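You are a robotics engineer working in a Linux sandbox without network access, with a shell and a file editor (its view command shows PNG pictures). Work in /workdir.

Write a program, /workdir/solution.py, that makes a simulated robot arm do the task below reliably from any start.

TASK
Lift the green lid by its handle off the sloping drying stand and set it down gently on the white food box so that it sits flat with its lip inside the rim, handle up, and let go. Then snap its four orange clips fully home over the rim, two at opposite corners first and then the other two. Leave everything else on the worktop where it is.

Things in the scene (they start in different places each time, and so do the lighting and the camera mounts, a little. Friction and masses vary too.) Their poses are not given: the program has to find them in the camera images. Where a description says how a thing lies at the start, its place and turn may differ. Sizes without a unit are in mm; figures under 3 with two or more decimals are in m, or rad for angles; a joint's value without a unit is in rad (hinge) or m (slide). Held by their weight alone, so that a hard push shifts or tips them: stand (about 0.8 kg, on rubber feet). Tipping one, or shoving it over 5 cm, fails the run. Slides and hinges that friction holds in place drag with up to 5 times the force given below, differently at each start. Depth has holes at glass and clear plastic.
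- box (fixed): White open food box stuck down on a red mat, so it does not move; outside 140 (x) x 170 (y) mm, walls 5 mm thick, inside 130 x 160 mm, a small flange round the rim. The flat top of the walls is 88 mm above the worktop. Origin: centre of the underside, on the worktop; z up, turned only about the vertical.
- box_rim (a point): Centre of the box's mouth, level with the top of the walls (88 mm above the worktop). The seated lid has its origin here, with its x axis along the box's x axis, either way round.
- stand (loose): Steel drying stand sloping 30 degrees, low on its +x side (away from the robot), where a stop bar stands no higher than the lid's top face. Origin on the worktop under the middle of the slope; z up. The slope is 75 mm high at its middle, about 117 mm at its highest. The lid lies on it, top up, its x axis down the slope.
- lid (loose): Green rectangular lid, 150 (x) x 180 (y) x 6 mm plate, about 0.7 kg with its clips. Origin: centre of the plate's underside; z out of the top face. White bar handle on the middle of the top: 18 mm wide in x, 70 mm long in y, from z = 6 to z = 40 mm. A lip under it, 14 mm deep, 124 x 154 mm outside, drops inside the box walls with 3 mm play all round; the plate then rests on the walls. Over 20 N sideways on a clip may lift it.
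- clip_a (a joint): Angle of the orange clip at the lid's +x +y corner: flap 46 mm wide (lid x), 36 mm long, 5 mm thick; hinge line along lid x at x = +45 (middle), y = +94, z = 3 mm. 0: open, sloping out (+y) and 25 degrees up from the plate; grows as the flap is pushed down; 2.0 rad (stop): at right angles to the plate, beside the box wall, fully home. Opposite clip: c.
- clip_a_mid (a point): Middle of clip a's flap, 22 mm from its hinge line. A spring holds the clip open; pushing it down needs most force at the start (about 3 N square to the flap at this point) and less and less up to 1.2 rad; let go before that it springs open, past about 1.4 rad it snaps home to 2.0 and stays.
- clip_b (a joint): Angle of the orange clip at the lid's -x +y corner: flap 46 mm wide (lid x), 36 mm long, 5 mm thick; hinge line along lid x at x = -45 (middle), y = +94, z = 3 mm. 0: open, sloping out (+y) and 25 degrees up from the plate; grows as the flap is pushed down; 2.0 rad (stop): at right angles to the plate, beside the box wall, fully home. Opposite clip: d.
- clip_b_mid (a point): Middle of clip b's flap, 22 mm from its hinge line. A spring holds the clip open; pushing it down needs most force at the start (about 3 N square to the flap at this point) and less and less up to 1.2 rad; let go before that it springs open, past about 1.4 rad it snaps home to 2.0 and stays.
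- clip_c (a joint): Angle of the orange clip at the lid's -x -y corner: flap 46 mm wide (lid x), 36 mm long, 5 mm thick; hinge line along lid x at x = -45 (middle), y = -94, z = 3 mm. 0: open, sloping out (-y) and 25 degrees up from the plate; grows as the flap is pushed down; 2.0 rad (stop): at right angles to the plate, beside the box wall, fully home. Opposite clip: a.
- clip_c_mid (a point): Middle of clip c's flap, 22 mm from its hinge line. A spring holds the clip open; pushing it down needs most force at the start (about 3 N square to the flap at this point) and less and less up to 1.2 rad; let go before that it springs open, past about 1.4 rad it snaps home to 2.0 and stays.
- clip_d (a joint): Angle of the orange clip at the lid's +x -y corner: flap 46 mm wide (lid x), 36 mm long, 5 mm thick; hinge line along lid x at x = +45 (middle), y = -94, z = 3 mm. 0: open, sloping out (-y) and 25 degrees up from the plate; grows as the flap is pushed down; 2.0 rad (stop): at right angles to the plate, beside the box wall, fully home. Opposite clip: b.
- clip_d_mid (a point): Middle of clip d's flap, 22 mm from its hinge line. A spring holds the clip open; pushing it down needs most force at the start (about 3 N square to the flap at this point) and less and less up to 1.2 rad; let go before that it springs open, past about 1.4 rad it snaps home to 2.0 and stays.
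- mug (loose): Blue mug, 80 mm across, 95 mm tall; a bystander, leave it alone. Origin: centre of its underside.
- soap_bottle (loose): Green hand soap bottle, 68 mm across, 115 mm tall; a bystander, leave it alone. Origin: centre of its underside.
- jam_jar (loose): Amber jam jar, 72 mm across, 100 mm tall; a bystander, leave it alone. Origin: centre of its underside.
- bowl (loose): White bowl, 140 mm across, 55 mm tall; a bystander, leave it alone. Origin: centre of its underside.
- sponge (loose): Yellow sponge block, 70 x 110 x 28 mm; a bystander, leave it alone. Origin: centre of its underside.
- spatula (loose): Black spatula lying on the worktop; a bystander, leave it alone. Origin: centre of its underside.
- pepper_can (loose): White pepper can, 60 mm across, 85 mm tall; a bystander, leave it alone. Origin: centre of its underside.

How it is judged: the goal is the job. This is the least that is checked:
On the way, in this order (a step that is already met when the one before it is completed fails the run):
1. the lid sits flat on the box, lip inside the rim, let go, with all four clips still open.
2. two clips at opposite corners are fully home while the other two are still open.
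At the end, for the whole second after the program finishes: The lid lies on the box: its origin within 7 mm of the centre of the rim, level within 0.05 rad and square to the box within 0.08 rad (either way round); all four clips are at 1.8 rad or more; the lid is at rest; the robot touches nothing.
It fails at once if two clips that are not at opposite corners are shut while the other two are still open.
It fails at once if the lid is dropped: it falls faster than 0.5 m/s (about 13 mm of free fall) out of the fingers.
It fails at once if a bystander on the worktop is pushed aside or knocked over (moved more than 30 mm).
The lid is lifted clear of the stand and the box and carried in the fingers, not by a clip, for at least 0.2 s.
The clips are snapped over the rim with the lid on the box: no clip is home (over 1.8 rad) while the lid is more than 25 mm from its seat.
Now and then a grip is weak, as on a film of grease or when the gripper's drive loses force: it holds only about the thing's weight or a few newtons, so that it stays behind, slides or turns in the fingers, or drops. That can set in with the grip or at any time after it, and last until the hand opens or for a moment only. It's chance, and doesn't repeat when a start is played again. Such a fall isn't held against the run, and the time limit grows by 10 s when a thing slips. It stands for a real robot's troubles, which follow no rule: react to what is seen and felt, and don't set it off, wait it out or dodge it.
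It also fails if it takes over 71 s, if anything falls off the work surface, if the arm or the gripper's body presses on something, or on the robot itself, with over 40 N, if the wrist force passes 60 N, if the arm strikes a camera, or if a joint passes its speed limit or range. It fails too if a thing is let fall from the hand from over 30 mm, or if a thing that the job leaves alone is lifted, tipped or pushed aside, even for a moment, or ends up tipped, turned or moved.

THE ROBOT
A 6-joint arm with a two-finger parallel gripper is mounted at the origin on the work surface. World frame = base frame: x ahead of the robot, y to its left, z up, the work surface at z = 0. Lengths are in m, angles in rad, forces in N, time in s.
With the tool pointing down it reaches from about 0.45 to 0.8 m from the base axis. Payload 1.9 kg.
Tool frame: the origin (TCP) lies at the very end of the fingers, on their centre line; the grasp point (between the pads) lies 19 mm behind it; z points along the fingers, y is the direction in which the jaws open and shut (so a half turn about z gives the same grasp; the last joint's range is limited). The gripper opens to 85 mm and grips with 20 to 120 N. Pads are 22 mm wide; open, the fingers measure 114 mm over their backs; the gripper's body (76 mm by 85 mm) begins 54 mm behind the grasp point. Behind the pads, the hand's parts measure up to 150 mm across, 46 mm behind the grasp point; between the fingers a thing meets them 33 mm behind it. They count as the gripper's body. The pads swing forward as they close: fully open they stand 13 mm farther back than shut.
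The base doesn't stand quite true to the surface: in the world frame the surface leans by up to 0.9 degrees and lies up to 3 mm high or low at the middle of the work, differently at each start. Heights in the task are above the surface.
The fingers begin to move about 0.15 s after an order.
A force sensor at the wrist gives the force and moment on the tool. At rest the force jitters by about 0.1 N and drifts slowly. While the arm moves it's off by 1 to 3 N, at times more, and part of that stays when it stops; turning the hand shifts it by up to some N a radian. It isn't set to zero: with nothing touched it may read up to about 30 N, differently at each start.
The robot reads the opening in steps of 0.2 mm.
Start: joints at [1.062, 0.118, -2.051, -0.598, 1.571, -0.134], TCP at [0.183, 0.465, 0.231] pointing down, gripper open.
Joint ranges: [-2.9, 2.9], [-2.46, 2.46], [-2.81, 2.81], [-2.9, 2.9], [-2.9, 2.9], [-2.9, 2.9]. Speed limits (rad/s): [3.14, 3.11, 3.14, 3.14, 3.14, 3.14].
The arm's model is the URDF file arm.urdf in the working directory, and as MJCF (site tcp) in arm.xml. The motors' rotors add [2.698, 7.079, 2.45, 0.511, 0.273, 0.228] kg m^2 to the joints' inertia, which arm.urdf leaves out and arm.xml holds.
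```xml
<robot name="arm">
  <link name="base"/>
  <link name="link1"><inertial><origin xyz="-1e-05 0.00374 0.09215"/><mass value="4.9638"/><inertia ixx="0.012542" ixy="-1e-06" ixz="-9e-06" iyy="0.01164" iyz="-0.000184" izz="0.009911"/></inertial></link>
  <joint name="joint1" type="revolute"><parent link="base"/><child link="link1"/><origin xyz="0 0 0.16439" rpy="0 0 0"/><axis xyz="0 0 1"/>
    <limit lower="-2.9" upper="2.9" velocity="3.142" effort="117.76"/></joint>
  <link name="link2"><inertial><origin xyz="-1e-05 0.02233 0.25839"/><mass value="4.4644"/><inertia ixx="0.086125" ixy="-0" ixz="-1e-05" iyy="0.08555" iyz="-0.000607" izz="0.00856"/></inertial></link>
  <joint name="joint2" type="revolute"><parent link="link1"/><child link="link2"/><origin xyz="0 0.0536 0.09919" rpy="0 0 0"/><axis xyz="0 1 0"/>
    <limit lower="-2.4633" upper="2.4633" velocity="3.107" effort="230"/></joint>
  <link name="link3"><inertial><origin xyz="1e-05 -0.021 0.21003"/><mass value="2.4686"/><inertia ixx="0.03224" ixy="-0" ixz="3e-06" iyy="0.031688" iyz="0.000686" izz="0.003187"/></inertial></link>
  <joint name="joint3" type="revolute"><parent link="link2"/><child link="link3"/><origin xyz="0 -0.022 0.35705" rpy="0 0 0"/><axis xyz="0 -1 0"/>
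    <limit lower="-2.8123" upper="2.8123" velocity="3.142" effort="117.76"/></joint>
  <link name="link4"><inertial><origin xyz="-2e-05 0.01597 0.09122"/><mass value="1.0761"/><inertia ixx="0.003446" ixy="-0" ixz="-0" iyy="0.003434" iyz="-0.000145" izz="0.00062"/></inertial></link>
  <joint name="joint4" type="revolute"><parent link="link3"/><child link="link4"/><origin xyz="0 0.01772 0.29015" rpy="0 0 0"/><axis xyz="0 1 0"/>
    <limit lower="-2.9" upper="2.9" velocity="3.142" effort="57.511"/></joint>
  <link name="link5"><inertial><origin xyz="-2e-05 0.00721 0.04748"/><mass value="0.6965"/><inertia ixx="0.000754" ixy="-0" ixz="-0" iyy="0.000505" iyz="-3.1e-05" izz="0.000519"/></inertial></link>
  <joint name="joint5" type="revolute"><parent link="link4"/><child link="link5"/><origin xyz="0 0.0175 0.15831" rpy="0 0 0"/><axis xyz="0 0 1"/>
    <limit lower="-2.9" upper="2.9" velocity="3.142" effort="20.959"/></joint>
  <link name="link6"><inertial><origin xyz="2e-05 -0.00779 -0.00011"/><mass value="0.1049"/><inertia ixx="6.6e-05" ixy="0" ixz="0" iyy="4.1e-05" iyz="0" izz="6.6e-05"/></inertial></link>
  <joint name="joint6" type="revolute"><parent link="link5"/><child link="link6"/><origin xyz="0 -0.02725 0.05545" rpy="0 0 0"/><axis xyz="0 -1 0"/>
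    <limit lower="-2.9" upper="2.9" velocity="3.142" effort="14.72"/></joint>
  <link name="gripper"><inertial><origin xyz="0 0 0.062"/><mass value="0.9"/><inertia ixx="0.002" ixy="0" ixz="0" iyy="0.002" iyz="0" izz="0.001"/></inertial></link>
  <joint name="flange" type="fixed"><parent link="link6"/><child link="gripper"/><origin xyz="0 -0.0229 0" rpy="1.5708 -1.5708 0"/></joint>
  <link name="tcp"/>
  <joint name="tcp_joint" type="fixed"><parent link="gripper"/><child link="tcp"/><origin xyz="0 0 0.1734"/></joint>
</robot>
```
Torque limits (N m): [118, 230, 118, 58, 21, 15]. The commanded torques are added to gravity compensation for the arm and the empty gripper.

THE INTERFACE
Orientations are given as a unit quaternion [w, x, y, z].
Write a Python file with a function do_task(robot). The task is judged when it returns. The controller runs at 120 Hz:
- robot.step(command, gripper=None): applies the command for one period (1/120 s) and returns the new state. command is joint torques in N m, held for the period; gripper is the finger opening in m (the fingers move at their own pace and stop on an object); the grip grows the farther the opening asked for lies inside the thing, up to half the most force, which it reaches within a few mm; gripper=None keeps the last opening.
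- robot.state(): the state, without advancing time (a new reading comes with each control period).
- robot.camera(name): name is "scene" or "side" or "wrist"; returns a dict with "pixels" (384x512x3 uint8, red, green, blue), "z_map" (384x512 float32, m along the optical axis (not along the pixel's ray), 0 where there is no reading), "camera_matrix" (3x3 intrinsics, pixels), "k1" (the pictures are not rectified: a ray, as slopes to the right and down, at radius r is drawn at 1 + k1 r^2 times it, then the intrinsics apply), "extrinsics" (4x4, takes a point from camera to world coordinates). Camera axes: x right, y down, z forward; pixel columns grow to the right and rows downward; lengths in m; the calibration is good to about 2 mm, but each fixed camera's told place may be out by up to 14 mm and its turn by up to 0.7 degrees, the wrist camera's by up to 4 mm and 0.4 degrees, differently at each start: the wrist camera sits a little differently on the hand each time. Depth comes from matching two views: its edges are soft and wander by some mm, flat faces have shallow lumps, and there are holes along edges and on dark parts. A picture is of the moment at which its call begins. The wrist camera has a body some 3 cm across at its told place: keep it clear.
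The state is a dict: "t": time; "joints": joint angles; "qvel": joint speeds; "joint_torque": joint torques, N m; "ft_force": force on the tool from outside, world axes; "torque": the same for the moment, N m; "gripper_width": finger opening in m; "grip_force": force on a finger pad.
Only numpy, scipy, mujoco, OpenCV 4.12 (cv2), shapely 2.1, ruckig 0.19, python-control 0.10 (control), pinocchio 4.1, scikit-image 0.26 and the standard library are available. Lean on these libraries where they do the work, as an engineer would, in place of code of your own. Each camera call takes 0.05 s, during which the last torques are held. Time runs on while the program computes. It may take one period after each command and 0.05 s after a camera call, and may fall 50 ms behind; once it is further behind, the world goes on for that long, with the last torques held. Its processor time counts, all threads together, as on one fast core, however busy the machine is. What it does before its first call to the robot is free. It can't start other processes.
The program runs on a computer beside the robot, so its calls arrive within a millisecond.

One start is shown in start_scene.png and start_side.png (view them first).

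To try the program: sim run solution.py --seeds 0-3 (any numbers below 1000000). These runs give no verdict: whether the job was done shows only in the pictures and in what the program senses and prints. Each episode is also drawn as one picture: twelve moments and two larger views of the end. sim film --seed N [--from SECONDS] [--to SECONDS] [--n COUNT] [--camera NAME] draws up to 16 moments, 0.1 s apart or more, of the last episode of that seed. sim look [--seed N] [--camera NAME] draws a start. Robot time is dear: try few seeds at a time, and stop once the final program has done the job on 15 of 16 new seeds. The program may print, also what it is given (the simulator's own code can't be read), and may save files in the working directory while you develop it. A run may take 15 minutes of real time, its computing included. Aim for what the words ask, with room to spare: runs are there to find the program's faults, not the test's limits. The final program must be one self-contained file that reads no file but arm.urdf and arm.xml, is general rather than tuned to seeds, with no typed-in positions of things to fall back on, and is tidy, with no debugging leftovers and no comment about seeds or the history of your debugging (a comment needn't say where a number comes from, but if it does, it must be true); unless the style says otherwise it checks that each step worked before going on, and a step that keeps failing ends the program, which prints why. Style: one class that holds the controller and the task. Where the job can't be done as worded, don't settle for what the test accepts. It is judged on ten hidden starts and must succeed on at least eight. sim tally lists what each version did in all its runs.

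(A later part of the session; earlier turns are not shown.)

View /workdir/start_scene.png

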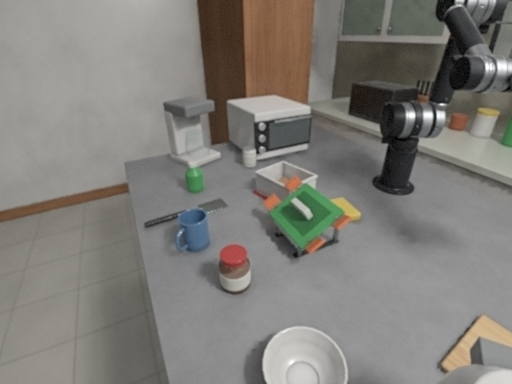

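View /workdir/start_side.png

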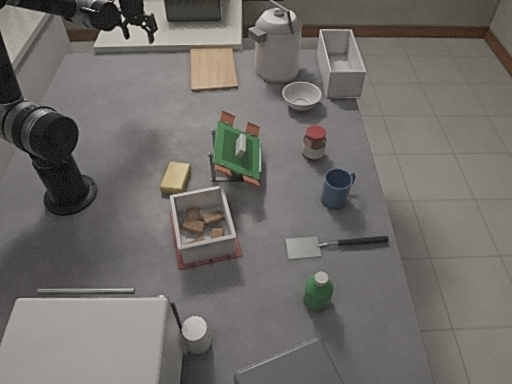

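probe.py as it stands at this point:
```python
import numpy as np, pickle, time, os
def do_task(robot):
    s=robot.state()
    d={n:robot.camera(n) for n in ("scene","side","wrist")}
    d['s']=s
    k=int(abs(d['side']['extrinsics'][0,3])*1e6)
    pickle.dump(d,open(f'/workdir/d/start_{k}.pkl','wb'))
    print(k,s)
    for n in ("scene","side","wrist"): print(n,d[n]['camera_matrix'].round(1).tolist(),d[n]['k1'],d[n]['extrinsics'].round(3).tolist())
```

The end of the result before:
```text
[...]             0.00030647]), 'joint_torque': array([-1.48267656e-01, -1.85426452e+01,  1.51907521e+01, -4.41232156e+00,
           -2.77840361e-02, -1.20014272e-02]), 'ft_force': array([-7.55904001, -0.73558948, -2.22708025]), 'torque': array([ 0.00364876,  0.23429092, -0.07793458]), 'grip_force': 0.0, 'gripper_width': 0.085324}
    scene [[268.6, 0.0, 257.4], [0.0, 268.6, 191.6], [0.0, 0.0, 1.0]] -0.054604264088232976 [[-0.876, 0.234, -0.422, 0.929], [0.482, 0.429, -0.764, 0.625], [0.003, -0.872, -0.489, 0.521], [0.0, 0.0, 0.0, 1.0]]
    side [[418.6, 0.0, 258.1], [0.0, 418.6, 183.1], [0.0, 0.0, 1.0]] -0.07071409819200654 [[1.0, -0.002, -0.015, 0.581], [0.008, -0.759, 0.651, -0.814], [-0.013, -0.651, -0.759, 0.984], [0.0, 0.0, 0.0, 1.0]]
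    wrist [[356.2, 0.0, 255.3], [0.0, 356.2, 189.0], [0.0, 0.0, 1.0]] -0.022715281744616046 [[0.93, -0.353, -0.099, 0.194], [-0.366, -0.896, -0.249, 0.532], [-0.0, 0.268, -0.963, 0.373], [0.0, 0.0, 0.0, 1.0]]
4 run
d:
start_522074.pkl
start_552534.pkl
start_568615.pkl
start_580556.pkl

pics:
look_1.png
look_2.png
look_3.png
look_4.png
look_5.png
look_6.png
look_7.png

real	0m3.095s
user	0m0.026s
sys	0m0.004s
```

```bash
cd /workdir; cat > u.py <<'E'
import numpy as np, cv2, pickle, glob, mujoco
np.set_printoptions(precision=4,suppress=True,linewidth=160)
def cloud(c):
    K=c['camera_matrix'];v,u=np.mgrid[:384,:512]
    xd=(u-K[0,2])/K[0,0];yd=(v-K[1,2])/K[1,1];x,y=xd,yd
    for _ in range(8):
        f=1+c['k1']*(x*x+y*y);x,y=xd/f,yd/f
    z=c['z_map'];P=np.stack([x*z,y*z,z],-1);T=c['extrinsics']
    return P@T[:3,:3].T+T[:3,3], z>0
def hmap(c,lo=-.01,hi=.16):
    P,ok=cloud(c);h=cv2.applyColorMap(np.clip((P[...,2]-lo)/(hi-lo)*255,0,255).astype(np.uint8),cv2.COLORMAP_TURBO);h[~ok]=0;return h
m=mujoco.MjModel.from_xml_path('arm.xml');D=mujoco.MjData(m)
def fk(q):
    D.qpos[:]=q;mujoco.mj_kinematics(m,D);T=np.eye(4);T[:3,3]=D.site_xpos[0];T[:3,:3]=D.site_xmat[0].reshape(3,3);return T
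E
python -c "
from u import *
rows=[]
for f in sorted(glob.glob('d/start*'))[:3]:
    d=pickle.load(open(f,'rb'))
    rows.append(np.hstack([hmap(d['scene']),hmap(d['side']),d['side']['pixels'][...,::-1]]))
    T=fk(d['s']['joints']);print(T);print(np.linalg.inv(T)@d['wrist']['extrinsics'])
cv2.imwrite('m.png',np.vstack(rows))
"
```

View /workdir/m.png

```text
[[ 0.3661  0.9306 -0.0006  0.1829]
 [ 0.9306 -0.3661 -0.0011  0.4651]
 [-0.0012 -0.0002 -1.      0.2308]
 [ 0.      0.      0.      1.    ]]
[[-0.0004 -0.9637 -0.267   0.0666]
 [ 1.     -0.0003 -0.0004 -0.0139]
 [ 0.0003 -0.267   0.9637 -0.1427]
 [ 0.      0.      0.      1.    ]]
[[ 0.3661  0.9306 -0.0006  0.1829]
 [ 0.9306 -0.3661 -0.0011  0.4651]
 [-0.0012 -0.0002 -1.      0.2308]
 [ 0.      0.      0.      1.    ]]
[[-0.0004 -0.9637 -0.267   0.0666]
 [ 1.     -0.0003 -0.0004 -0.0139]
 [ 0.0003 -0.267   0.9637 -0.1427]
 [ 0.      0.      0.      1.    ]]
[[ 0.3661  0.9306 -0.0006  0.1829]
 [ 0.9306 -0.3661 -0.0011  0.4651]
 [-0.0012 -0.0002 -1.      0.2308]
 [ 0.      0.      0.      1.    ]]
[[-0.0004 -0.9637 -0.267   0.0666]
 [ 1.     -0.0003 -0.0004 -0.0139]
 [ 0.0003 -0.267   0.9637 -0.1427]
 [ 0.      0.      0.      1.    ]]
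```

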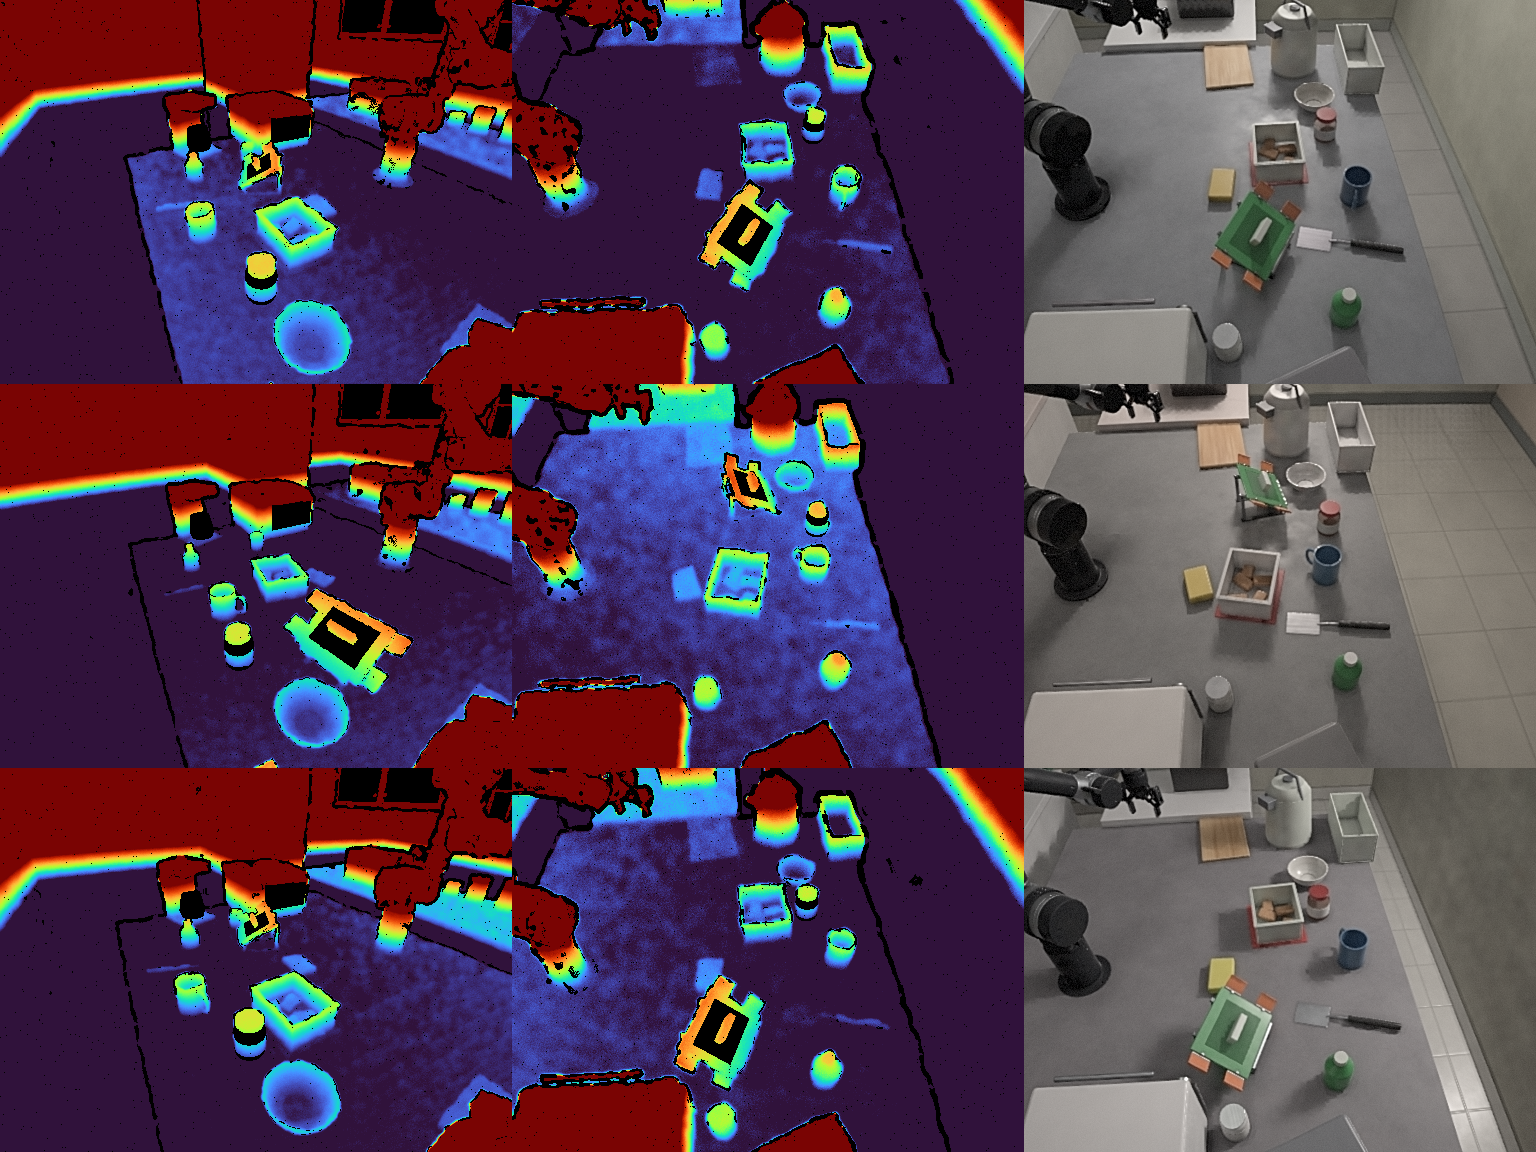

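```bash
cd /workdir; cat > t1.py <<'E'
from u import *
import time
for f in sorted(glob.glob('d/start*')):
    d=pickle.load(open(f,'rb'))
    for n in ('side','scene'):
        c=d[n];P,ok=cloud(c);hsv=cv2.cvtColor(c['pixels'],cv2.COLOR_RGB2HSV)
        r=np.hypot(P[...,0],P[...,1]);ws=ok&(r>.25)&(r<.95)&(P[...,0]>.1)&(abs(P[...,2])<.2)
        g=(hsv[...,0]>45)&(hsv[...,0]<90)&(hsv[...,1]>70)&ws
        N,l,st,_=cv2.connectedComponentsWithStats(g.astype(np.uint8))
        for i in range(1,N):
            if st[i,4]>60: print(f,n,st[i,4],P[l==i].mean(0),np.median(hsv[l==i],0))
        o=(hsv[...,0]<20)|(hsv[...,0]>170);o&=(hsv[...,1]>90)&ws
        N,l,st,_=cv2.connectedComponentsWithStats(o.astype(np.uint8))
        if n=='side':
          for i in range(1,N):
            if st[i,4]>40: print('   o',st[i,4],P[l==i].mean(0),np.median(hsv[l==i],0))
E
python t1.py
```

```text
d/start_522074.pkl side 1764 [ 0.5108 -0.2085  0.077 ] [64. 97. 99.]
d/start_522074.pkl side 591 [ 0.705  -0.4029  0.0581] [64. 98. 68.]
   o 89 [ 0.4201  0.5159 -0.0145] [ 15. 107.  55.]
   o 44 [0.7394 0.2075 0.0792] [  2.  145.5  55.5]
   o 299 [0.5832 0.1548 0.0099] [ 13. 103.  69.]
   o 156 [ 0.5342 -0.0848  0.1004] [  9.  126.  100.5]
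   o 183 [ 0.6041 -0.1213  0.0592] [  9. 128.  97.]
   o 173 [ 0.4325 -0.2811  0.1031] [ 10. 131. 146.]
   o 217 [ 0.5025 -0.3179  0.0578] [ 10. 127. 130.]
d/start_522074.pkl scene 106 [ 0.4664 -0.1732  0.1127] [ 62. 100. 121.]
d/start_522074.pkl scene 332 [ 0.7157 -0.3602  0.0464] [ 65. 109. 132.]
d/start_522074.pkl scene 119 [ 0.5583 -0.1945  0.0642] [ 61.  93. 114.]
d/start_552534.pkl side 62 [0.5105 0.3178 0.1267] [ 61.   74.  134.5]
d/start_552534.pkl side 504 [ 0.7445 -0.3666  0.0679] [61. 89. 66.]
   o 112 [0.4067 0.7915 0.0331] [ 13. 103.  98.]
   o 71 [0.5078 0.4003 0.1236] [ 10. 134. 151.]
   o 69 [0.5836 0.415  0.0819] [ 10. 130. 150.]
   o 90 [0.4    0.5182 0.0124] [ 14.  110.   70.5]
   o 62 [0.7699 0.1467 0.0966] [  3.  138.5  66.5]
   o 460 [ 0.5229 -0.0392  0.0276] [ 13.  104.   90.5]
   o 311 [ 0.5308 -0.145   0.0035] [  2. 106.  78.]
d/start_552534.pkl scene 316 [ 0.7377 -0.3297  0.0268] [ 64. 103. 123.]
d/start_552534.pkl scene 2265 [0.5504 0.3067 0.0793] [ 65. 106. 143.]
d/start_568615.pkl side 519 [ 0.6913 -0.3953  0.0569] [62. 91. 78.]
   o 1211 [0.4127 0.6381 0.0035] [ 15.  98. 120.]
   o 234 [0.7238 0.19   0.079 ] [  1.  129.  133.5]
   o 312 [0.5871 0.184  0.0136] [ 14.  98. 103.]
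   o 339 [ 0.5601  0.1026 -0.0069] [  1. 119.  90.]
   o 196 [ 0.4674 -0.1564  0.1053] [  9. 133. 162.]
   o 188 [ 0.5397 -0.1849  0.0574] [  9. 133. 158.]
   o 226 [ 0.3834 -0.3632  0.104 ] [  9.  120.  190.5]
   o 180 [ 0.4535 -0.3904  0.058 ] [  9. 120. 195.]
d/start_568615.pkl scene 230 [ 0.4748 -0.2551  0.0796] [ 63.  89. 140.]
d/start_568615.pkl scene 327 [ 0.7098 -0.3523  0.0342] [ 65. 106. 128.]
d/start_580556.pkl side 517 [0.6129 0.046  0.0981] [ 62.  77. 108.]
d/start_580556.pkl side 303 [ 0.736  -0.3988  0.0797] [62. 79. 66.]
   o 101 [0.5865 0.1793 0.1207] [  8. 121. 112.]
   o 99 [0.663  0.171  0.0816] [  8. 124. 103.]
   o 41 [0.7614 0.163  0.0961] [  2. 125.  62.]
   o 45 [ 0.5817 -0.0424  0.1178] [  9. 101. 105.]
   o 42 [ 0.658  -0.0393  0.068 ] [  9. 100. 113.]
   o 102 [ 0.5239 -0.1908  0.0351] [13.  94.5 84. ]
   o 50 [ 0.5746 -0.2004  0.0398] [13. 94. 88.]
   o 329 [ 0.5431 -0.299   0.0089] [  1. 102.  70.]
d/start_580556.pkl scene 309 [ 0.7524 -0.3518  0.0605] [ 65.  95. 122.]
d/start_580556.pkl scene 959 [0.6293 0.091  0.1007] [ 64.  96. 125.]
```

```bash
cd /workdir; cat > probe.py <<'E'
import numpy as np, pickle, cv2, mujoco
from scipy.spatial.transform import Rotation as Rot
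DT=1/120
def pose(R,p):
    T=np.eye(4);T[:3,:3]=R;T[:3,3]=p;return T
def rz(a): return Rot.from_euler('z',a).as_matrix()
def down(yaw): return rz(yaw)@np.diag([1.,-1,-1])
def cloud(c):
    K=c['camera_matrix'];v,u=np.mgrid[:384,:512].astype(np.float32)
    xd=(u-K[0,2])/K[0,0];yd=(v-K[1,2])/K[1,1];x,y=xd,yd
    for _ in range(3):
        f=1+c['k1']*(x*x+y*y);x,y=xd/f,yd/f
    z=c['z_map'];P=np.stack([x*z,y*z,z],-1);T=c['extrinsics']
    return P@T[:3,:3].T+T[:3,3], z>0
def coarse(cams):
    G=[];best=(0,)
    for c in cams:
        P,ok=cloud(c);hsv=cv2.cvtColor(c['pixels'],cv2.COLOR_RGB2HSV)
        r=np.hypot(P[...,0],P[...,1]);ws=ok&(r>.3)&(r<.9)&(P[...,0]>.2)&(P[...,2]>-.04)&(P[...,2]<.2)
        P=P[ws];h=hsv[ws];A=np.c_[P[:,:2],np.ones(len(P))];k=P[:,2]<.04
        for tol in (.02,.01,.005):
            w=np.linalg.lstsq(A[k][::7],P[k][::7,2],rcond=None)[0];H=P[:,2]-A@w;k=abs(H)<tol
        G.append(P[(h[:,0]>45)&(h[:,0]<90)&(h[:,1]>60)])
        Q=P[(abs(H-.082)<.014)&(h[:,1]<60)]
        g=np.zeros((360,200),np.float32);ij=((Q[:,:2]-[0,-.9])/.005).astype(int);g[ij[:,1],ij[:,0]]=1
        g=cv2.dilate(g,np.ones((2,2)))
        for a in np.arange(-90,90,5):
            y,x=np.mgrid[-25:26,-25:26]*.005;ca,sa=np.cos(np.radians(a)),np.sin(np.radians(a))
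            dd=np.maximum(abs(x*ca+y*sa)-.0675,abs(-x*sa+y*ca)-.0825)
            t=(abs(dd)<.005)/(abs(dd)<.005).sum()-(dd<-.02)/(dd<-.02).sum()
            s=cv2.filter2D(g,-1,t.astype(np.float32));_,mx,_,lo=cv2.minMaxLoc(s)
            if mx>best[0]: best=(mx,lo[0]*.005,lo[1]*.005-.9,np.radians(a))
    G=np.vstack(G);ij=((G[:,:2]-[0,-.9])/.005).astype(int);g=np.zeros((360,200),np.uint8);g[ij[:,1],ij[:,0]]=1
    n,l,st,_=cv2.connectedComponentsWithStats(cv2.dilate(g,np.ones((5,5))))
    L=G[l[ij[:,1],ij[:,0]]==1+np.argmax(st[1:,4])]
    rc=cv2.minAreaRect(L[:,:2].astype(np.float32))
    return best,rc
class C:
    def __init__(s,r):
        s.m=mujoco.MjModel.from_xml_path('arm.xml');s.d=mujoco.MjData(s.m);s.m.opt.gravity[:]=0
        s.r=r;s.s=r.state();s.q=s.s['joints'].copy();s.I=np.zeros(6);s.log=[]
    def fk(s,q):
        s.d.qpos[:]=q;mujoco.mj_kinematics(s.m,s.d);mujoco.mj_comPos(s.m,s.d);J=np.zeros((6,6));mujoco.mj_jacSite(s.m,s.d,J[:3],J[3:],0)
        return pose(s.d.site_xmat[0].reshape(3,3),s.d.site_xpos[0]),J
    def ik(s,T,q):
        q=q.copy()
        for _ in range(100):
            C,J=s.fk(q);e=np.r_[T[:3,3]-C[:3,3],Rot.from_matrix(T[:3,:3]@C[:3,:3].T).as_rotvec()]
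            if np.abs(e).max()<1e-6:break
            dq=np.linalg.solve(J.T@J+1e-5*np.eye(6),J.T@e);q+=dq*min(1,.3/np.abs(dq).max())
        return q
    def tick(s,q,v=np.zeros(6),a=np.zeros(6),g=None):
        s.q=q;e=q-s.s['joints'];ev=v-s.s['qvel'];w=30
        s.I+=e*DT*w**3*.15
        s.d.qpos[:]=s.s['joints'];s.d.qvel[:]=v;s.d.qacc[:]=a+w*w*e+1.7*w*ev+s.I
        mujoco.mj_inverse(s.m,s.d);tau=s.d.qfrc_inverse.copy()
        s.log.append(np.r_[s.s['t'],q,v,a,s.s['joints'],s.s['qvel'],tau,s.s['ft_force'],s.s['torque'],s.s['gripper_width']])
        s.s=s.r.step(tau,g)
    def mj(s,q1,T=None):
        q0=s.q.copy();d=q1-q0;T=T or max(.8,np.abs(d).max()*1.875/2.2,(np.abs(d[:3]).max()*5.8/3)**.5);n=int(T/DT)
        for i in range(1,n+1):
            u=i/n;s.tick(q0+d*(10*u**3-15*u**4+6*u**5),d*30*u*u*(1-u)**2/T,d*(60*u-180*u*u+120*u**3)/T/T)
        for i in range(30):s.tick(q1)
    def shot(s,n='wrist'):
        q=s.s['joints'];c=s.r.camera(n);c['T']=s.fk(q)[0];s.s=s.r.state();return c
def do_task(robot):
    c=C(robot);cams=[c.shot('side'),c.shot('scene')]
    k=int(abs(cams[0]['extrinsics'][0,3])*1e6)
    b,l=coarse(cams);print(k,b,l,robot.state()['t'])
    c.s=robot.state();shots=[]
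    def view(x,y,z,yaw,off=.0):
        R=down(yaw);T=pose(R,np.array([x,y,z])-off*R[:,0]);b=np.arctan2(y,x)
        q0=np.array([b,.5,-1.6,-.5,1.571,0.]);C0=c.fk(q0)[0];y0=np.arctan2(C0[1,0],C0[0,0]);q0[5]=-((yaw-y0+np.pi)%(2*np.pi)-np.pi)
        q=c.ik(T,q0);print(q.round(2));c.mj(q);shots.append(c.shot())
    view(b[1],b[2],.21,b[3]+np.pi/2,0.0)
    view(b[1],b[2],.21,b[3]-np.pi/2,0.0)
    view(*l[0],.24,-np.pi/2,0.0)
    pickle.dump((cams,shots,np.array(c.log),b,l),open(f'/workdir/d/v_{k}.pkl','wb'))
E
python -c "
from u import *
import probe
for f in sorted(glob.glob('d/start*')):
    d=pickle.load(open(f,'rb'));print(probe.coarse([d['side'],d['scene']]))
for q in ([0,.5,-1.6,-.5,1.571,0],[0,.5,-1.6,-.5,1.571,0.5],[0,.5,-1.6,-1.04,1.571,0],[1.062, 0.118, -2.051, -0.598, 1.571, -0.134]): print(fk(q))
"
```

```text
((0.9958333969116211, 0.5750000000000001, 0.12499999999999989, np.float64(0.0)), ((0.5055701732635498, -0.20159418880939484), (0.21699078381061554, 0.15402524173259735), 66.70536041259766))
((0.9672130346298218, 0.525, -0.06500000000000006, np.float64(-0.17453292519943295)), ((0.5444906949996948, 0.2845601439476013), (0.23087888956069946, 0.20665736496448517), 69.28893280029297))
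((1.0, 0.585, 0.16000000000000003, np.float64(0.08726646259971647)), ((0.4575735032558441, -0.27240023016929626), (0.18919841945171356, 0.14540497958660126), 65.71073150634766))
((0.9590163230895996, 0.545, -0.21499999999999997, np.float64(-0.17453292519943295)), ((0.6140743494033813, 0.06887434422969818), (0.19895778596401215, 0.15023082494735718), 89.11219024658203))
[[ 0.9996 -0.     -0.0292  0.6288]
 [-0.     -1.      0.0002  0.0669]
 [-0.0292 -0.0002 -0.9996  0.2007]
 [ 0.      0.      0.      1.    ]]
[[ 0.8772 -0.4792 -0.0292  0.6288]
 [-0.4794 -0.8776  0.0002  0.0669]
 [-0.0257  0.0138 -0.9996  0.2007]
 [ 0.      0.      0.      1.    ]]
[[ 0.8724  0.0001  0.4889  0.7174]
 [-0.     -1.      0.0002  0.0669]
 [ 0.4889 -0.0002 -0.8724  0.3399]
 [ 0.      0.      0.      1.    ]]
[[ 0.3661  0.9306 -0.0003  0.183 ]
 [ 0.9306 -0.3661 -0.0001  0.4653]
 [-0.0002 -0.0002 -1.      0.2312]
 [ 0.      0.      0.      1.    ]]
```

```bash
cd /workdir; sim run probe.py --seeds 1-3; cat > t2.py <<'E'
from u import *
rows=[];r2=[]
for f in sorted(glob.glob('d/v_*')):
    cams,shots,L,b,l=pickle.load(open(f,'rb'))
    rows.append(np.hstack([s['pixels'][...,::-1] for s in shots]));r2.append(np.hstack([hmap(s) for s in shots]))
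    e=L[:,1:7]-L[:,19:25];print(abs(e).max(0),e[-1],e[-15])
    for s in shots: print((np.linalg.inv(s['T'])@s['extrinsics'])[:3].ravel())
    # friction fit
    m.opt.gravity[:]=0;res=[]
    for r in L:
        D.qpos[:]=r[19:25];D.qvel[:]=r[7:13];D.qacc[:]=r[13:19];mujoco.mj_inverse(m,D);res.append(r[31:37]-D.qfrc_inverse)
    res=np.array(res)
    for j in range(6):
        v=L[:,7+j];k=abs(v)>.03;A=np.c_[np.sign(v),v,L[:,13+j],np.ones(len(v))][k];w=np.linalg.lstsq(A,res[k,j],rcond=None)[0];print(j,w,(A@w-res[k,j]).std())
cv2.imwrite('m.png',np.vstack(rows));cv2.imwrite('m2.png',np.vstack(r2))
E
python t2.py; python -c "import matplotlib"
```

View /workdir/m.png

View /workdir/m2.png

```text
seed 1: ran (7.81 s, 0.26 s of it while the program computed)
  peaks (forces smoothed over 0.04 s; joint_speed as a share of its limit): {'wrist_N': 1.87, 'joint_speed': 0.7}
  printed:
    568615 (0.9958333969116211, 0.585, 0.16000000000000003, np.float64(0.08726646259971647)) ((0.43647947907447815, -0.2559165358543396), (0.20704123377799988, 0.21264703571796417), 59.13523483276367) 0.3583
    [ 0.16  0.42 -1.72 -0.57  1.57 -1.5 ]
    [ 0.16  0.42 -1.72 -0.57  1.57  1.64]
    [-0.66  0.12 -2.01 -0.56  1.57  0.91]
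seed 2: ran (7.95 s, 0.28 s of it while the program computed)
  peaks (forces smoothed over 0.04 s; joint_speed as a share of its limit): {'wrist_N': 1.72, 'joint_speed': 0.7}
  printed:
    552534 (0.9713114500045776, 0.525, -0.06500000000000006, np.float64(-0.17453292519943295)) ((0.5215710401535034, 0.28475290536880493), (0.21404439210891724, 0.18851687014102936), 13.745377540588379) 0.375
    [-0.25  0.23 -2.   -0.66  1.57 -1.65]
    [-0.25  0.23 -2.   -0.66  1.57  1.5 ]
    [ 0.39  0.34 -1.71 -0.49  1.57  1.96]
seed 3: ran (7.69 s, 0.28 s of it while the program computed)
  peaks (forces smoothed over 0.04 s; joint_speed as a share of its limit): {'wrist_N': 1.8, 'joint_speed': 0.7}
  printed:
    522074 (0.9894737601280212, 0.5750000000000001, 0.12499999999999989, np.float64(0.0)) ((0.5044121146202087, -0.20502381026744843), (0.22066903114318848, 0.15122757852077484), 66.6470718383789) 0.375
    [ 0.1   0.37 -1.79 -0.59  1.57 -1.47]
    [ 0.1   0.37 -1.79 -0.59  1.57  1.67]
    [-0.51  0.22 -1.89 -0.54  1.57  1.06]
seed 1 drawn, picture: /workdir/pics/film_7_1.png
seed 2 drawn, picture: /workdir/pics/film_7_2.png
seed 3 drawn, picture: /workdir/pics/film_7_3.png
3 run
[0.0029 0.0011 0.0016 0.0028 0.     0.0055] [ 0.0005  0.0001  0.0001 -0.0001 -0.      0.0009] [ 0.0005  0.0001  0.0001 -0.0001 -0.      0.0009]
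[-0.0004 -0.9637 -0.267   0.0666  1.     -0.0003 -0.0004 -0.0139  0.0003 -0.267   0.9637 -0.1427]
[-0.0004 -0.9637 -0.267   0.0666  1.     -0.0003 -0.0004 -0.0139  0.0003 -0.267   0.9637 -0.1427]
[-0.0004 -0.9637 -0.267   0.0666  1.     -0.0003 -0.0004 -0.0139  0.0003 -0.267   0.9637 -0.1427]
0 [ 3.1445  3.5426  0.0435 -3.1445] 0.4605951503668254
1 [9.8857 6.2441 0.0461 0.0511] 0.47227121846441517
2 [5.2954 2.5593 0.1068 0.0755] 0.2119998491369975
3 [ 1.4431 -1.4079  0.2429  1.4431] 0.05961550815902243
4 [0. 0. 0. 0.] nan
5 [0.7185 0.4304 0.0039 0.0017] 0.05542581798164666
[0.0016 0.0011 0.0013 0.0072 0.0001 0.005 ] [-0.0005 -0.0001 -0.0003 -0.0003 -0.     -0.0007] [-0.0005 -0.0001 -0.0003 -0.0003 -0.     -0.0007]
[-0.0004 -0.9637 -0.267   0.0666  1.     -0.0003 -0.0004 -0.0139  0.0003 -0.267   0.9637 -0.1427]
[-0.0004 -0.9637 -0.267   0.0666  1.     -0.0003 -0.0004 -0.0139  0.0003 -0.267   0.9637 -0.1427]
[-0.0004 -0.9637 -0.267   0.0666  1.     -0.0003 -0.0004 -0.0139  0.0003 -0.267   0.9637 -0.1427]
0 [ 6.0615  3.8147  0.0002 -0.0696] 0.24433665311658428
1 [ 4.7731  7.2606 -0.1103  4.7731] 0.42503262911831513
2 [ 2.5141  3.8329 -0.009   2.5141] 0.1617087349026864
3 [ 2.4067  3.1021 -0.0833 -0.166 ] 0.39863677319006663
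4 [0. 0. 0. 0.] nan
5 [ 0.7144  0.4334  0.0024 -0.0011] 0.037673686951107045
[0.0025 0.0011 0.0017 0.0038 0.     0.0054] [ 0.0005  0.0002  0.0002 -0.     -0.      0.0008] [ 0.0005  0.0002  0.0002 -0.     -0.      0.0008]
[-0.0004 -0.9637 -0.267   0.0666  1.     -0.0003 -0.0004 -0.0139  0.0003 -0.267   0.9637 -0.1427]
[-0.0004 -0.9637 -0.267   0.0666  1.     -0.0003 -0.0004 -0.0139  0.0003 -0.267   0.9637 -0.1427]
[-0.0004 -0.9637 -0.267   0.0666  1.     -0.0003 -0.0004 -0.0139  0.0003 -0.267   0.9637 -0.1427]
0 [ 3.1556  3.5439  0.0354 -3.1556] 0.3950289483713189
1 [9.8425 6.7868 0.0338 0.0402] 0.4822714338282844
2 [5.2348 3.2504 0.045  0.033 ] 0.19967595479717723
3 [ 1.4296 -4.3552  0.3117  1.4296] 0.037944145713074015
4 [0. 0. 0. 0.] nan
5 [0.7202 0.4294 0.004  0.0015] 0.052217812268457016
numpy/_core/_methods.py:222: RuntimeWarning: Degrees of freedom <= 0 for slice
  ret = _var(a, axis=axis, dtype=dtype, out=out, ddof=ddof,
numpy/_core/_methods.py:180: RuntimeWarning: invalid value encountered in divide
  arrmean = um.true_divide(arrmean, div, out=arrmean,
numpy/_core/_methods.py:214: RuntimeWarning: invalid value encountered in scalar divide
  ret = ret.dtype.type(ret / rcount)
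```

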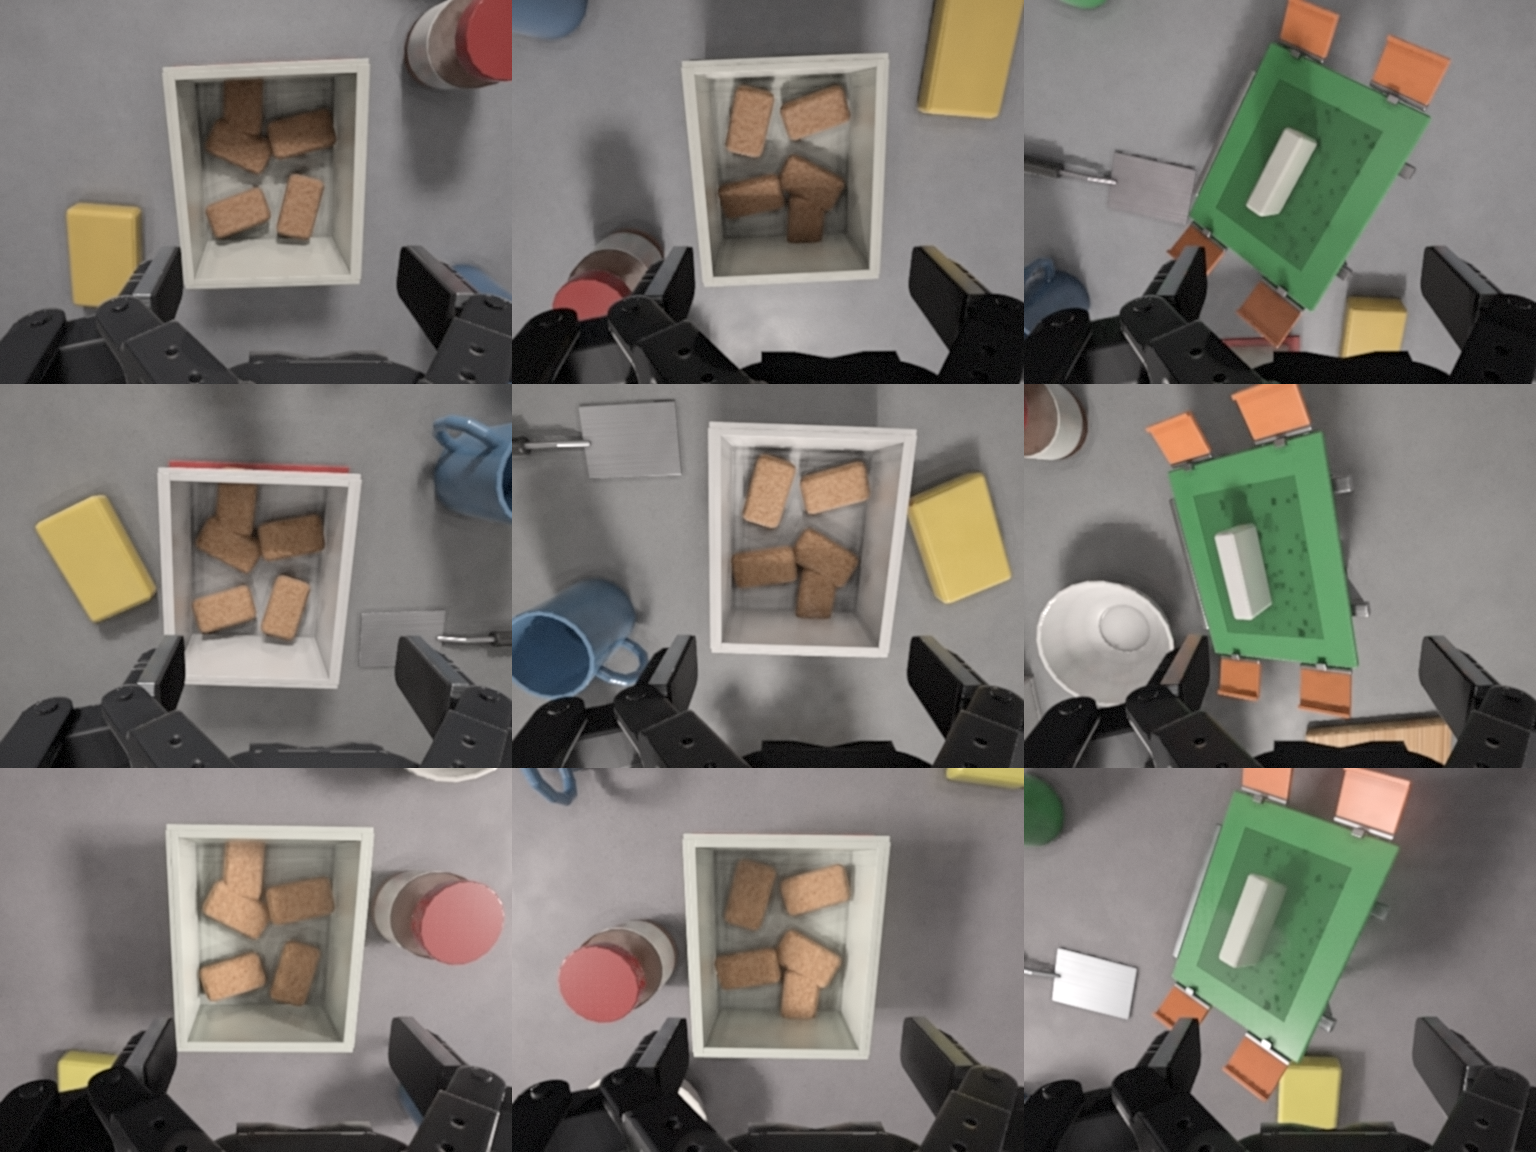

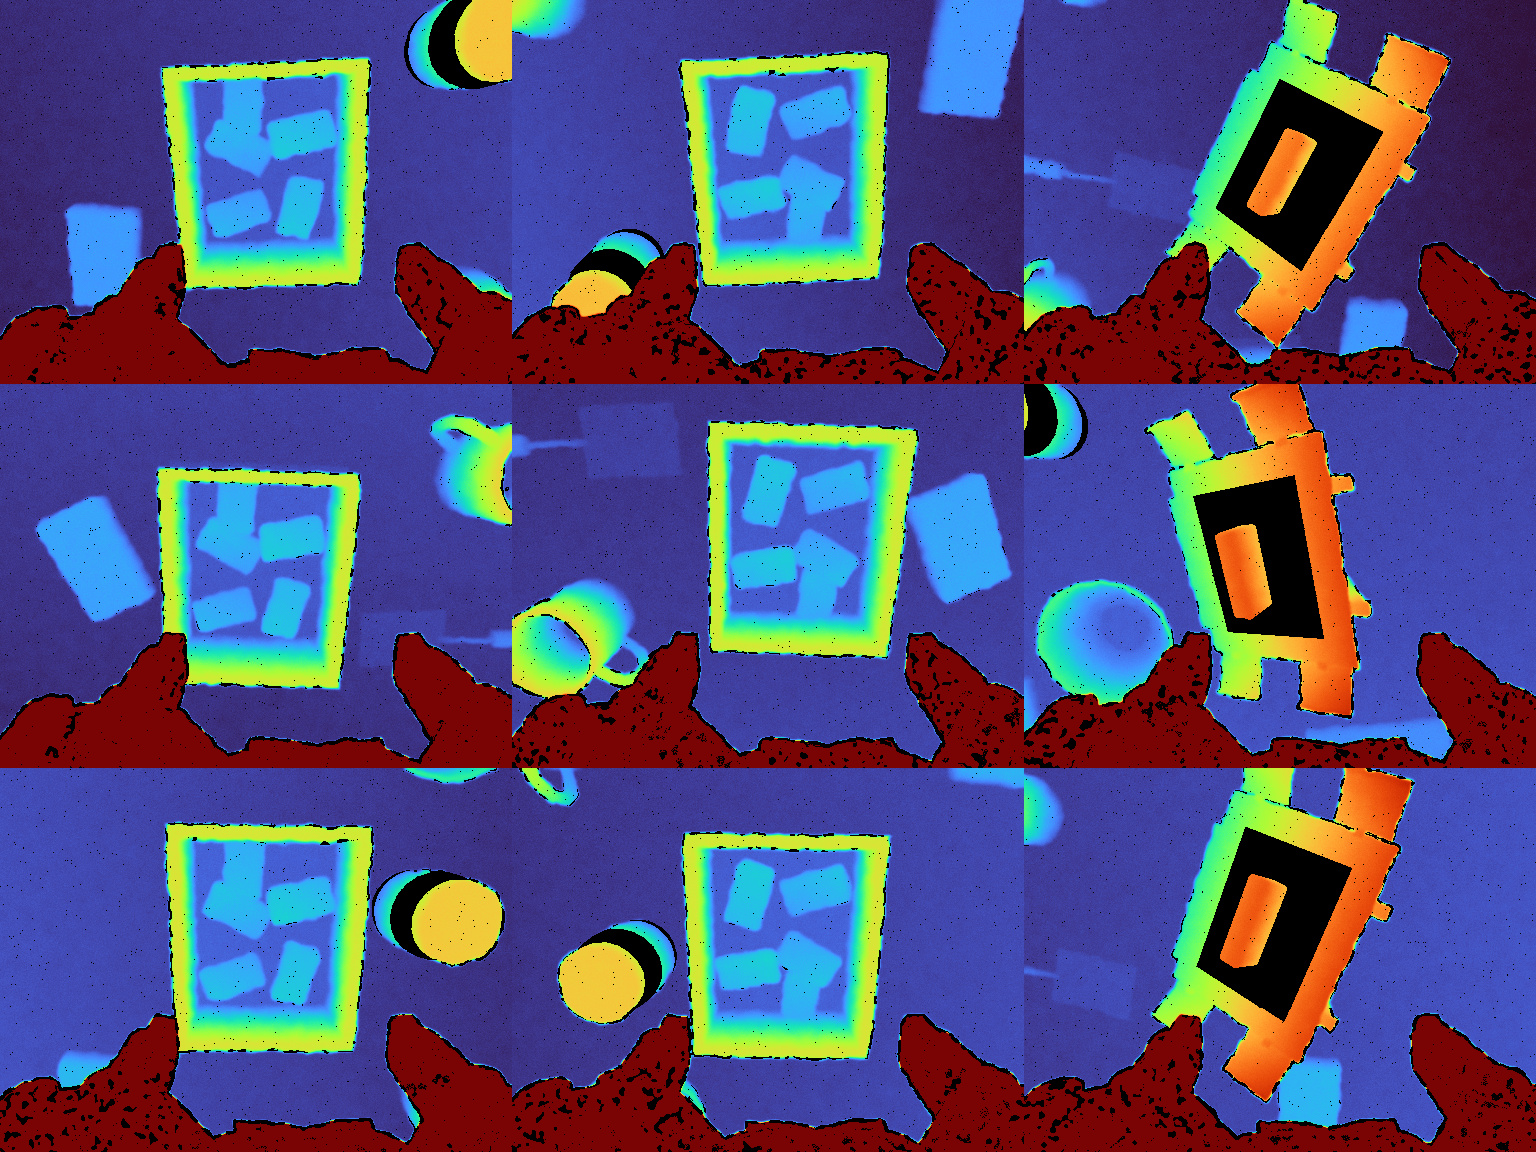

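```bash
cd /workdir; cat >> u.py <<'E'
def proj(c,P):
    T=c['extrinsics'];p=(P-T[:3,3])@T[:3,:3];x=p[...,:2]/p[...,2:];x=x*(1+c['k1']*(x*x).sum(-1,keepdims=True));K=c['camera_matrix']
    return (x*[K[0,0],K[1,1]]+K[:2,2]).astype(np.float32)
def plane(P,tols):
    k=np.ones(len(P),bool)
    for t in tols:
        c=P[k].mean(0);n=np.linalg.eigh(np.cov(P[k].T))[1][:,0];n*=np.sign(n[2]);k=abs((P-c)@n)<t
    return c,n,((P[k]-c)@n).std()
E
cat > t3.py <<'E'
from u import *
rows=[]
for f in sorted(glob.glob('d/v_*')):
    cams,shots,L,b,l=pickle.load(open(f,'rb'));row=[]
    for i,s in enumerate(shots):
        P,ok=cloud(s);hsv=cv2.cvtColor(s['pixels'],cv2.COLOR_RGB2HSV)
        c,n,sd=plane(P[ok&(P[...,2]<.015)],(.005,.003,.002));print('table',c,n,sd, 'z at box',c[2]-n[:2]@(np.array(b[1:3])-c[:2])/n[2])
        if i<2:
            H=(P-c)@n;k=ok&(abs(H-.088)<.004)&(np.hypot(P[...,0]-b[1],P[...,1]-b[2])<.125)&(hsv[...,1]<50)
            k2=cv2.erode(k.astype(np.uint8),np.ones((3,3)))>0
            c2,n2,sd=plane(P[k2],(.003,.002,.001));print(' rim',c2,n2,sd,np.median(H[k2]))
            rc=cv2.minAreaRect(P[k2][:,:2].astype(np.float32)*1000);print(rc)
            a=np.radians((rc[2]+45)%90-45);o=np.r_[np.array(rc[0])/1000,0];o[2]=c2[2]-n[:2]@(o[:2]-c2[:2]);ex=np.array([np.cos(a),np.sin(a),0]);ex-=n*(n@ex);ey=np.cross(n,ex)
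        else:
            k=ok&(hsv[...,0]>45)&(hsv[...,0]<90)&(hsv[...,1]>60)&(np.hypot(P[...,0]-l[0][0],P[...,1]-l[0][1])<.14);k=cv2.erode(k.astype(np.uint8),np.ones((7,7)))>0
            c2,n,sd=plane(P[k],(.003,.002,.001));print(' lid',c2,n,sd,np.degrees(np.arccos(n[2])))
            ey=np.cross([0,0,1],n);ey/=np.linalg.norm(ey);ex=np.cross(ey,n);Q=(P[k]-c2)@np.c_[ex,ey];mid=(Q.max(0)+Q.min(0))/2;o=c2+mid[0]*ex+mid[1]*ey;print(o)
        y,x=np.mgrid[-300:300,-250:250]*.0004
        uv=proj(s,o+x[...,None]*ex-y[...,None]*ey);im=cv2.remap(s['pixels'][...,::-1],uv[...,0],uv[...,1],cv2.INTER_CUBIC)
        for w,h in ([(65,80),(70,85)] if i<2 else [(75,90)]):
            for sx in(-1,1):
              cv2.line(im,(250+int(sx*w*2.5),280),(250+int(sx*w*2.5),320),(0,0,255));cv2.line(im,(230,300+int(sx*h*2.5)),(270,300+int(sx*h*2.5)),(0,0,255))
        if i==2:
            hole=cv2.remap((~ok).astype(np.float32),uv[...,0],uv[...,1],1)>.5;hole=cv2.morphologyEx(hole.astype(np.uint8),cv2.MORPH_OPEN,np.ones((13,13)));hole[abs(x)>.07]=0;hole[abs(y)>.085]=0;print('window',cv2.minAreaRect(np.c_[x[hole>0],y[hole>0]].astype(np.float32)*1000))
        row.append(im)
    rows.append(np.hstack(row))
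cv2.imwrite('m.png',np.vstack(rows[:2]))
E
python t3.py
```

View /workdir/m.png

```text
table [ 0.5464  0.1194 -0.002 ] [-0.0111 -0.0027  0.9999] 0.00076010139758034 z at box -0.0017057356846457334
 rim [0.5731 0.1332 0.0863] [-0.0101 -0.0035  0.9999] 0.0005190223874096012 0.08801425741460082
((572.0865478515625, 121.58613586425781), (146.0900421142578, 175.00466918945312), 2.8104124069213867)
table [ 0.6023  0.1371 -0.0012] [-0.018  -0.0057  0.9998] 0.0007575703601059231 z at box -0.0017356631260089927
 rim [0.5731 0.1119 0.0862] [-0.0178 -0.005   0.9998] 0.0005177948369407218 0.08802851213226474
((572.645263671875, 124.0078125), (145.16400146484375, 175.9401092529297), 2.7110579013824463)
table [ 0.5219 -0.2068 -0.004 ] [-0.0184 -0.0063  0.9998] 0.0008034364450223303 z at box -0.0008772236300237791
 lid [ 0.4941 -0.2101  0.0942] [ 0.4288 -0.2349  0.8723] 0.0005047215821134835 29.268809217126552
[ 0.5089 -0.2038  0.0886]
window ((0.4007911682128906, -0.2904510498046875), (131.18551635742188, 101.01958465576172), 88.4765396118164)
table [ 0.5054 -0.0661 -0.0007] [-0.0055 -0.0097  0.9999] 0.0007783765728767479 z at box -0.000590911423027927
 rim [ 0.5175 -0.068   0.0867] [-0.0045 -0.0108  0.9999] 0.0005104172164591158 0.08736282988622113
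((508.24200439453125, -81.19193267822266), (172.9348907470703, 144.2544708251953), 78.045654296875)
table [ 0.548  -0.0621 -0.0006] [-0.     -0.0094  1.    ] 0.0007969409271769524 z at box -0.0005969179809678208
 rim [ 0.5059 -0.0886  0.0865] [ 0.0009 -0.0098  1.    ] 0.0005115682397789574 0.08730344230204036
((508.1180114746094, -74.34491729736328), (174.1396484375, 143.77589416503906), 78.0037841796875)
table [0.4941 0.2833 0.0029] [ 0.0003 -0.0102  0.9999] 0.0007821466731988207 z at box -0.0006454906700671882
 lid [0.5356 0.2778 0.1071] [0.4911 0.0894 0.8665] 0.0004913966995412901 29.9449079153046
[0.5527 0.2902 0.0961]
window ((2.829845428466797, -0.31681060791015625), (129.58856201171875, 100.12991333007812), 89.0411605834961)
table [0.5496 0.1495 0.0012] [0.0145 0.0025 0.9999] 0.0007574247984084054 z at box 0.0006293041806712255
 rim [0.5807 0.1736 0.0882] [0.0153 0.0027 0.9999] 0.0005179752679194998 0.08754728215371363
((580.2695922851562, 159.96629333496094), (144.49984741210938, 174.731201171875), 4.321852684020996)
table [0.5923 0.163  0.0007] [ 0.0109 -0.0008  0.9999] 0.0007603786125375444 z at box 0.0007383214528433147
 rim [0.5882 0.1538 0.0882] [0.011  0.001  0.9999] 0.0005052963958675627 0.0874993263435597
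((586.4173583984375, 165.0655517578125), (145.07537841796875, 174.548583984375), 4.540820121765137)
table [ 0.4457 -0.2397  0.003 ] [ 0.0103 -0.001   0.9999] 0.0007964277870946858 z at box 0.0019879364029544763
 lid [ 0.4381 -0.2979  0.1027] [ 0.4738 -0.1854  0.8609] 0.0004997761301983952 30.584128198681622
[ 0.4601 -0.2744  0.0956]
window ((1.7936897277832031, -3.2516860961914062), (100.1962890625, 130.30572509765625), 0.3148070275783539)
```

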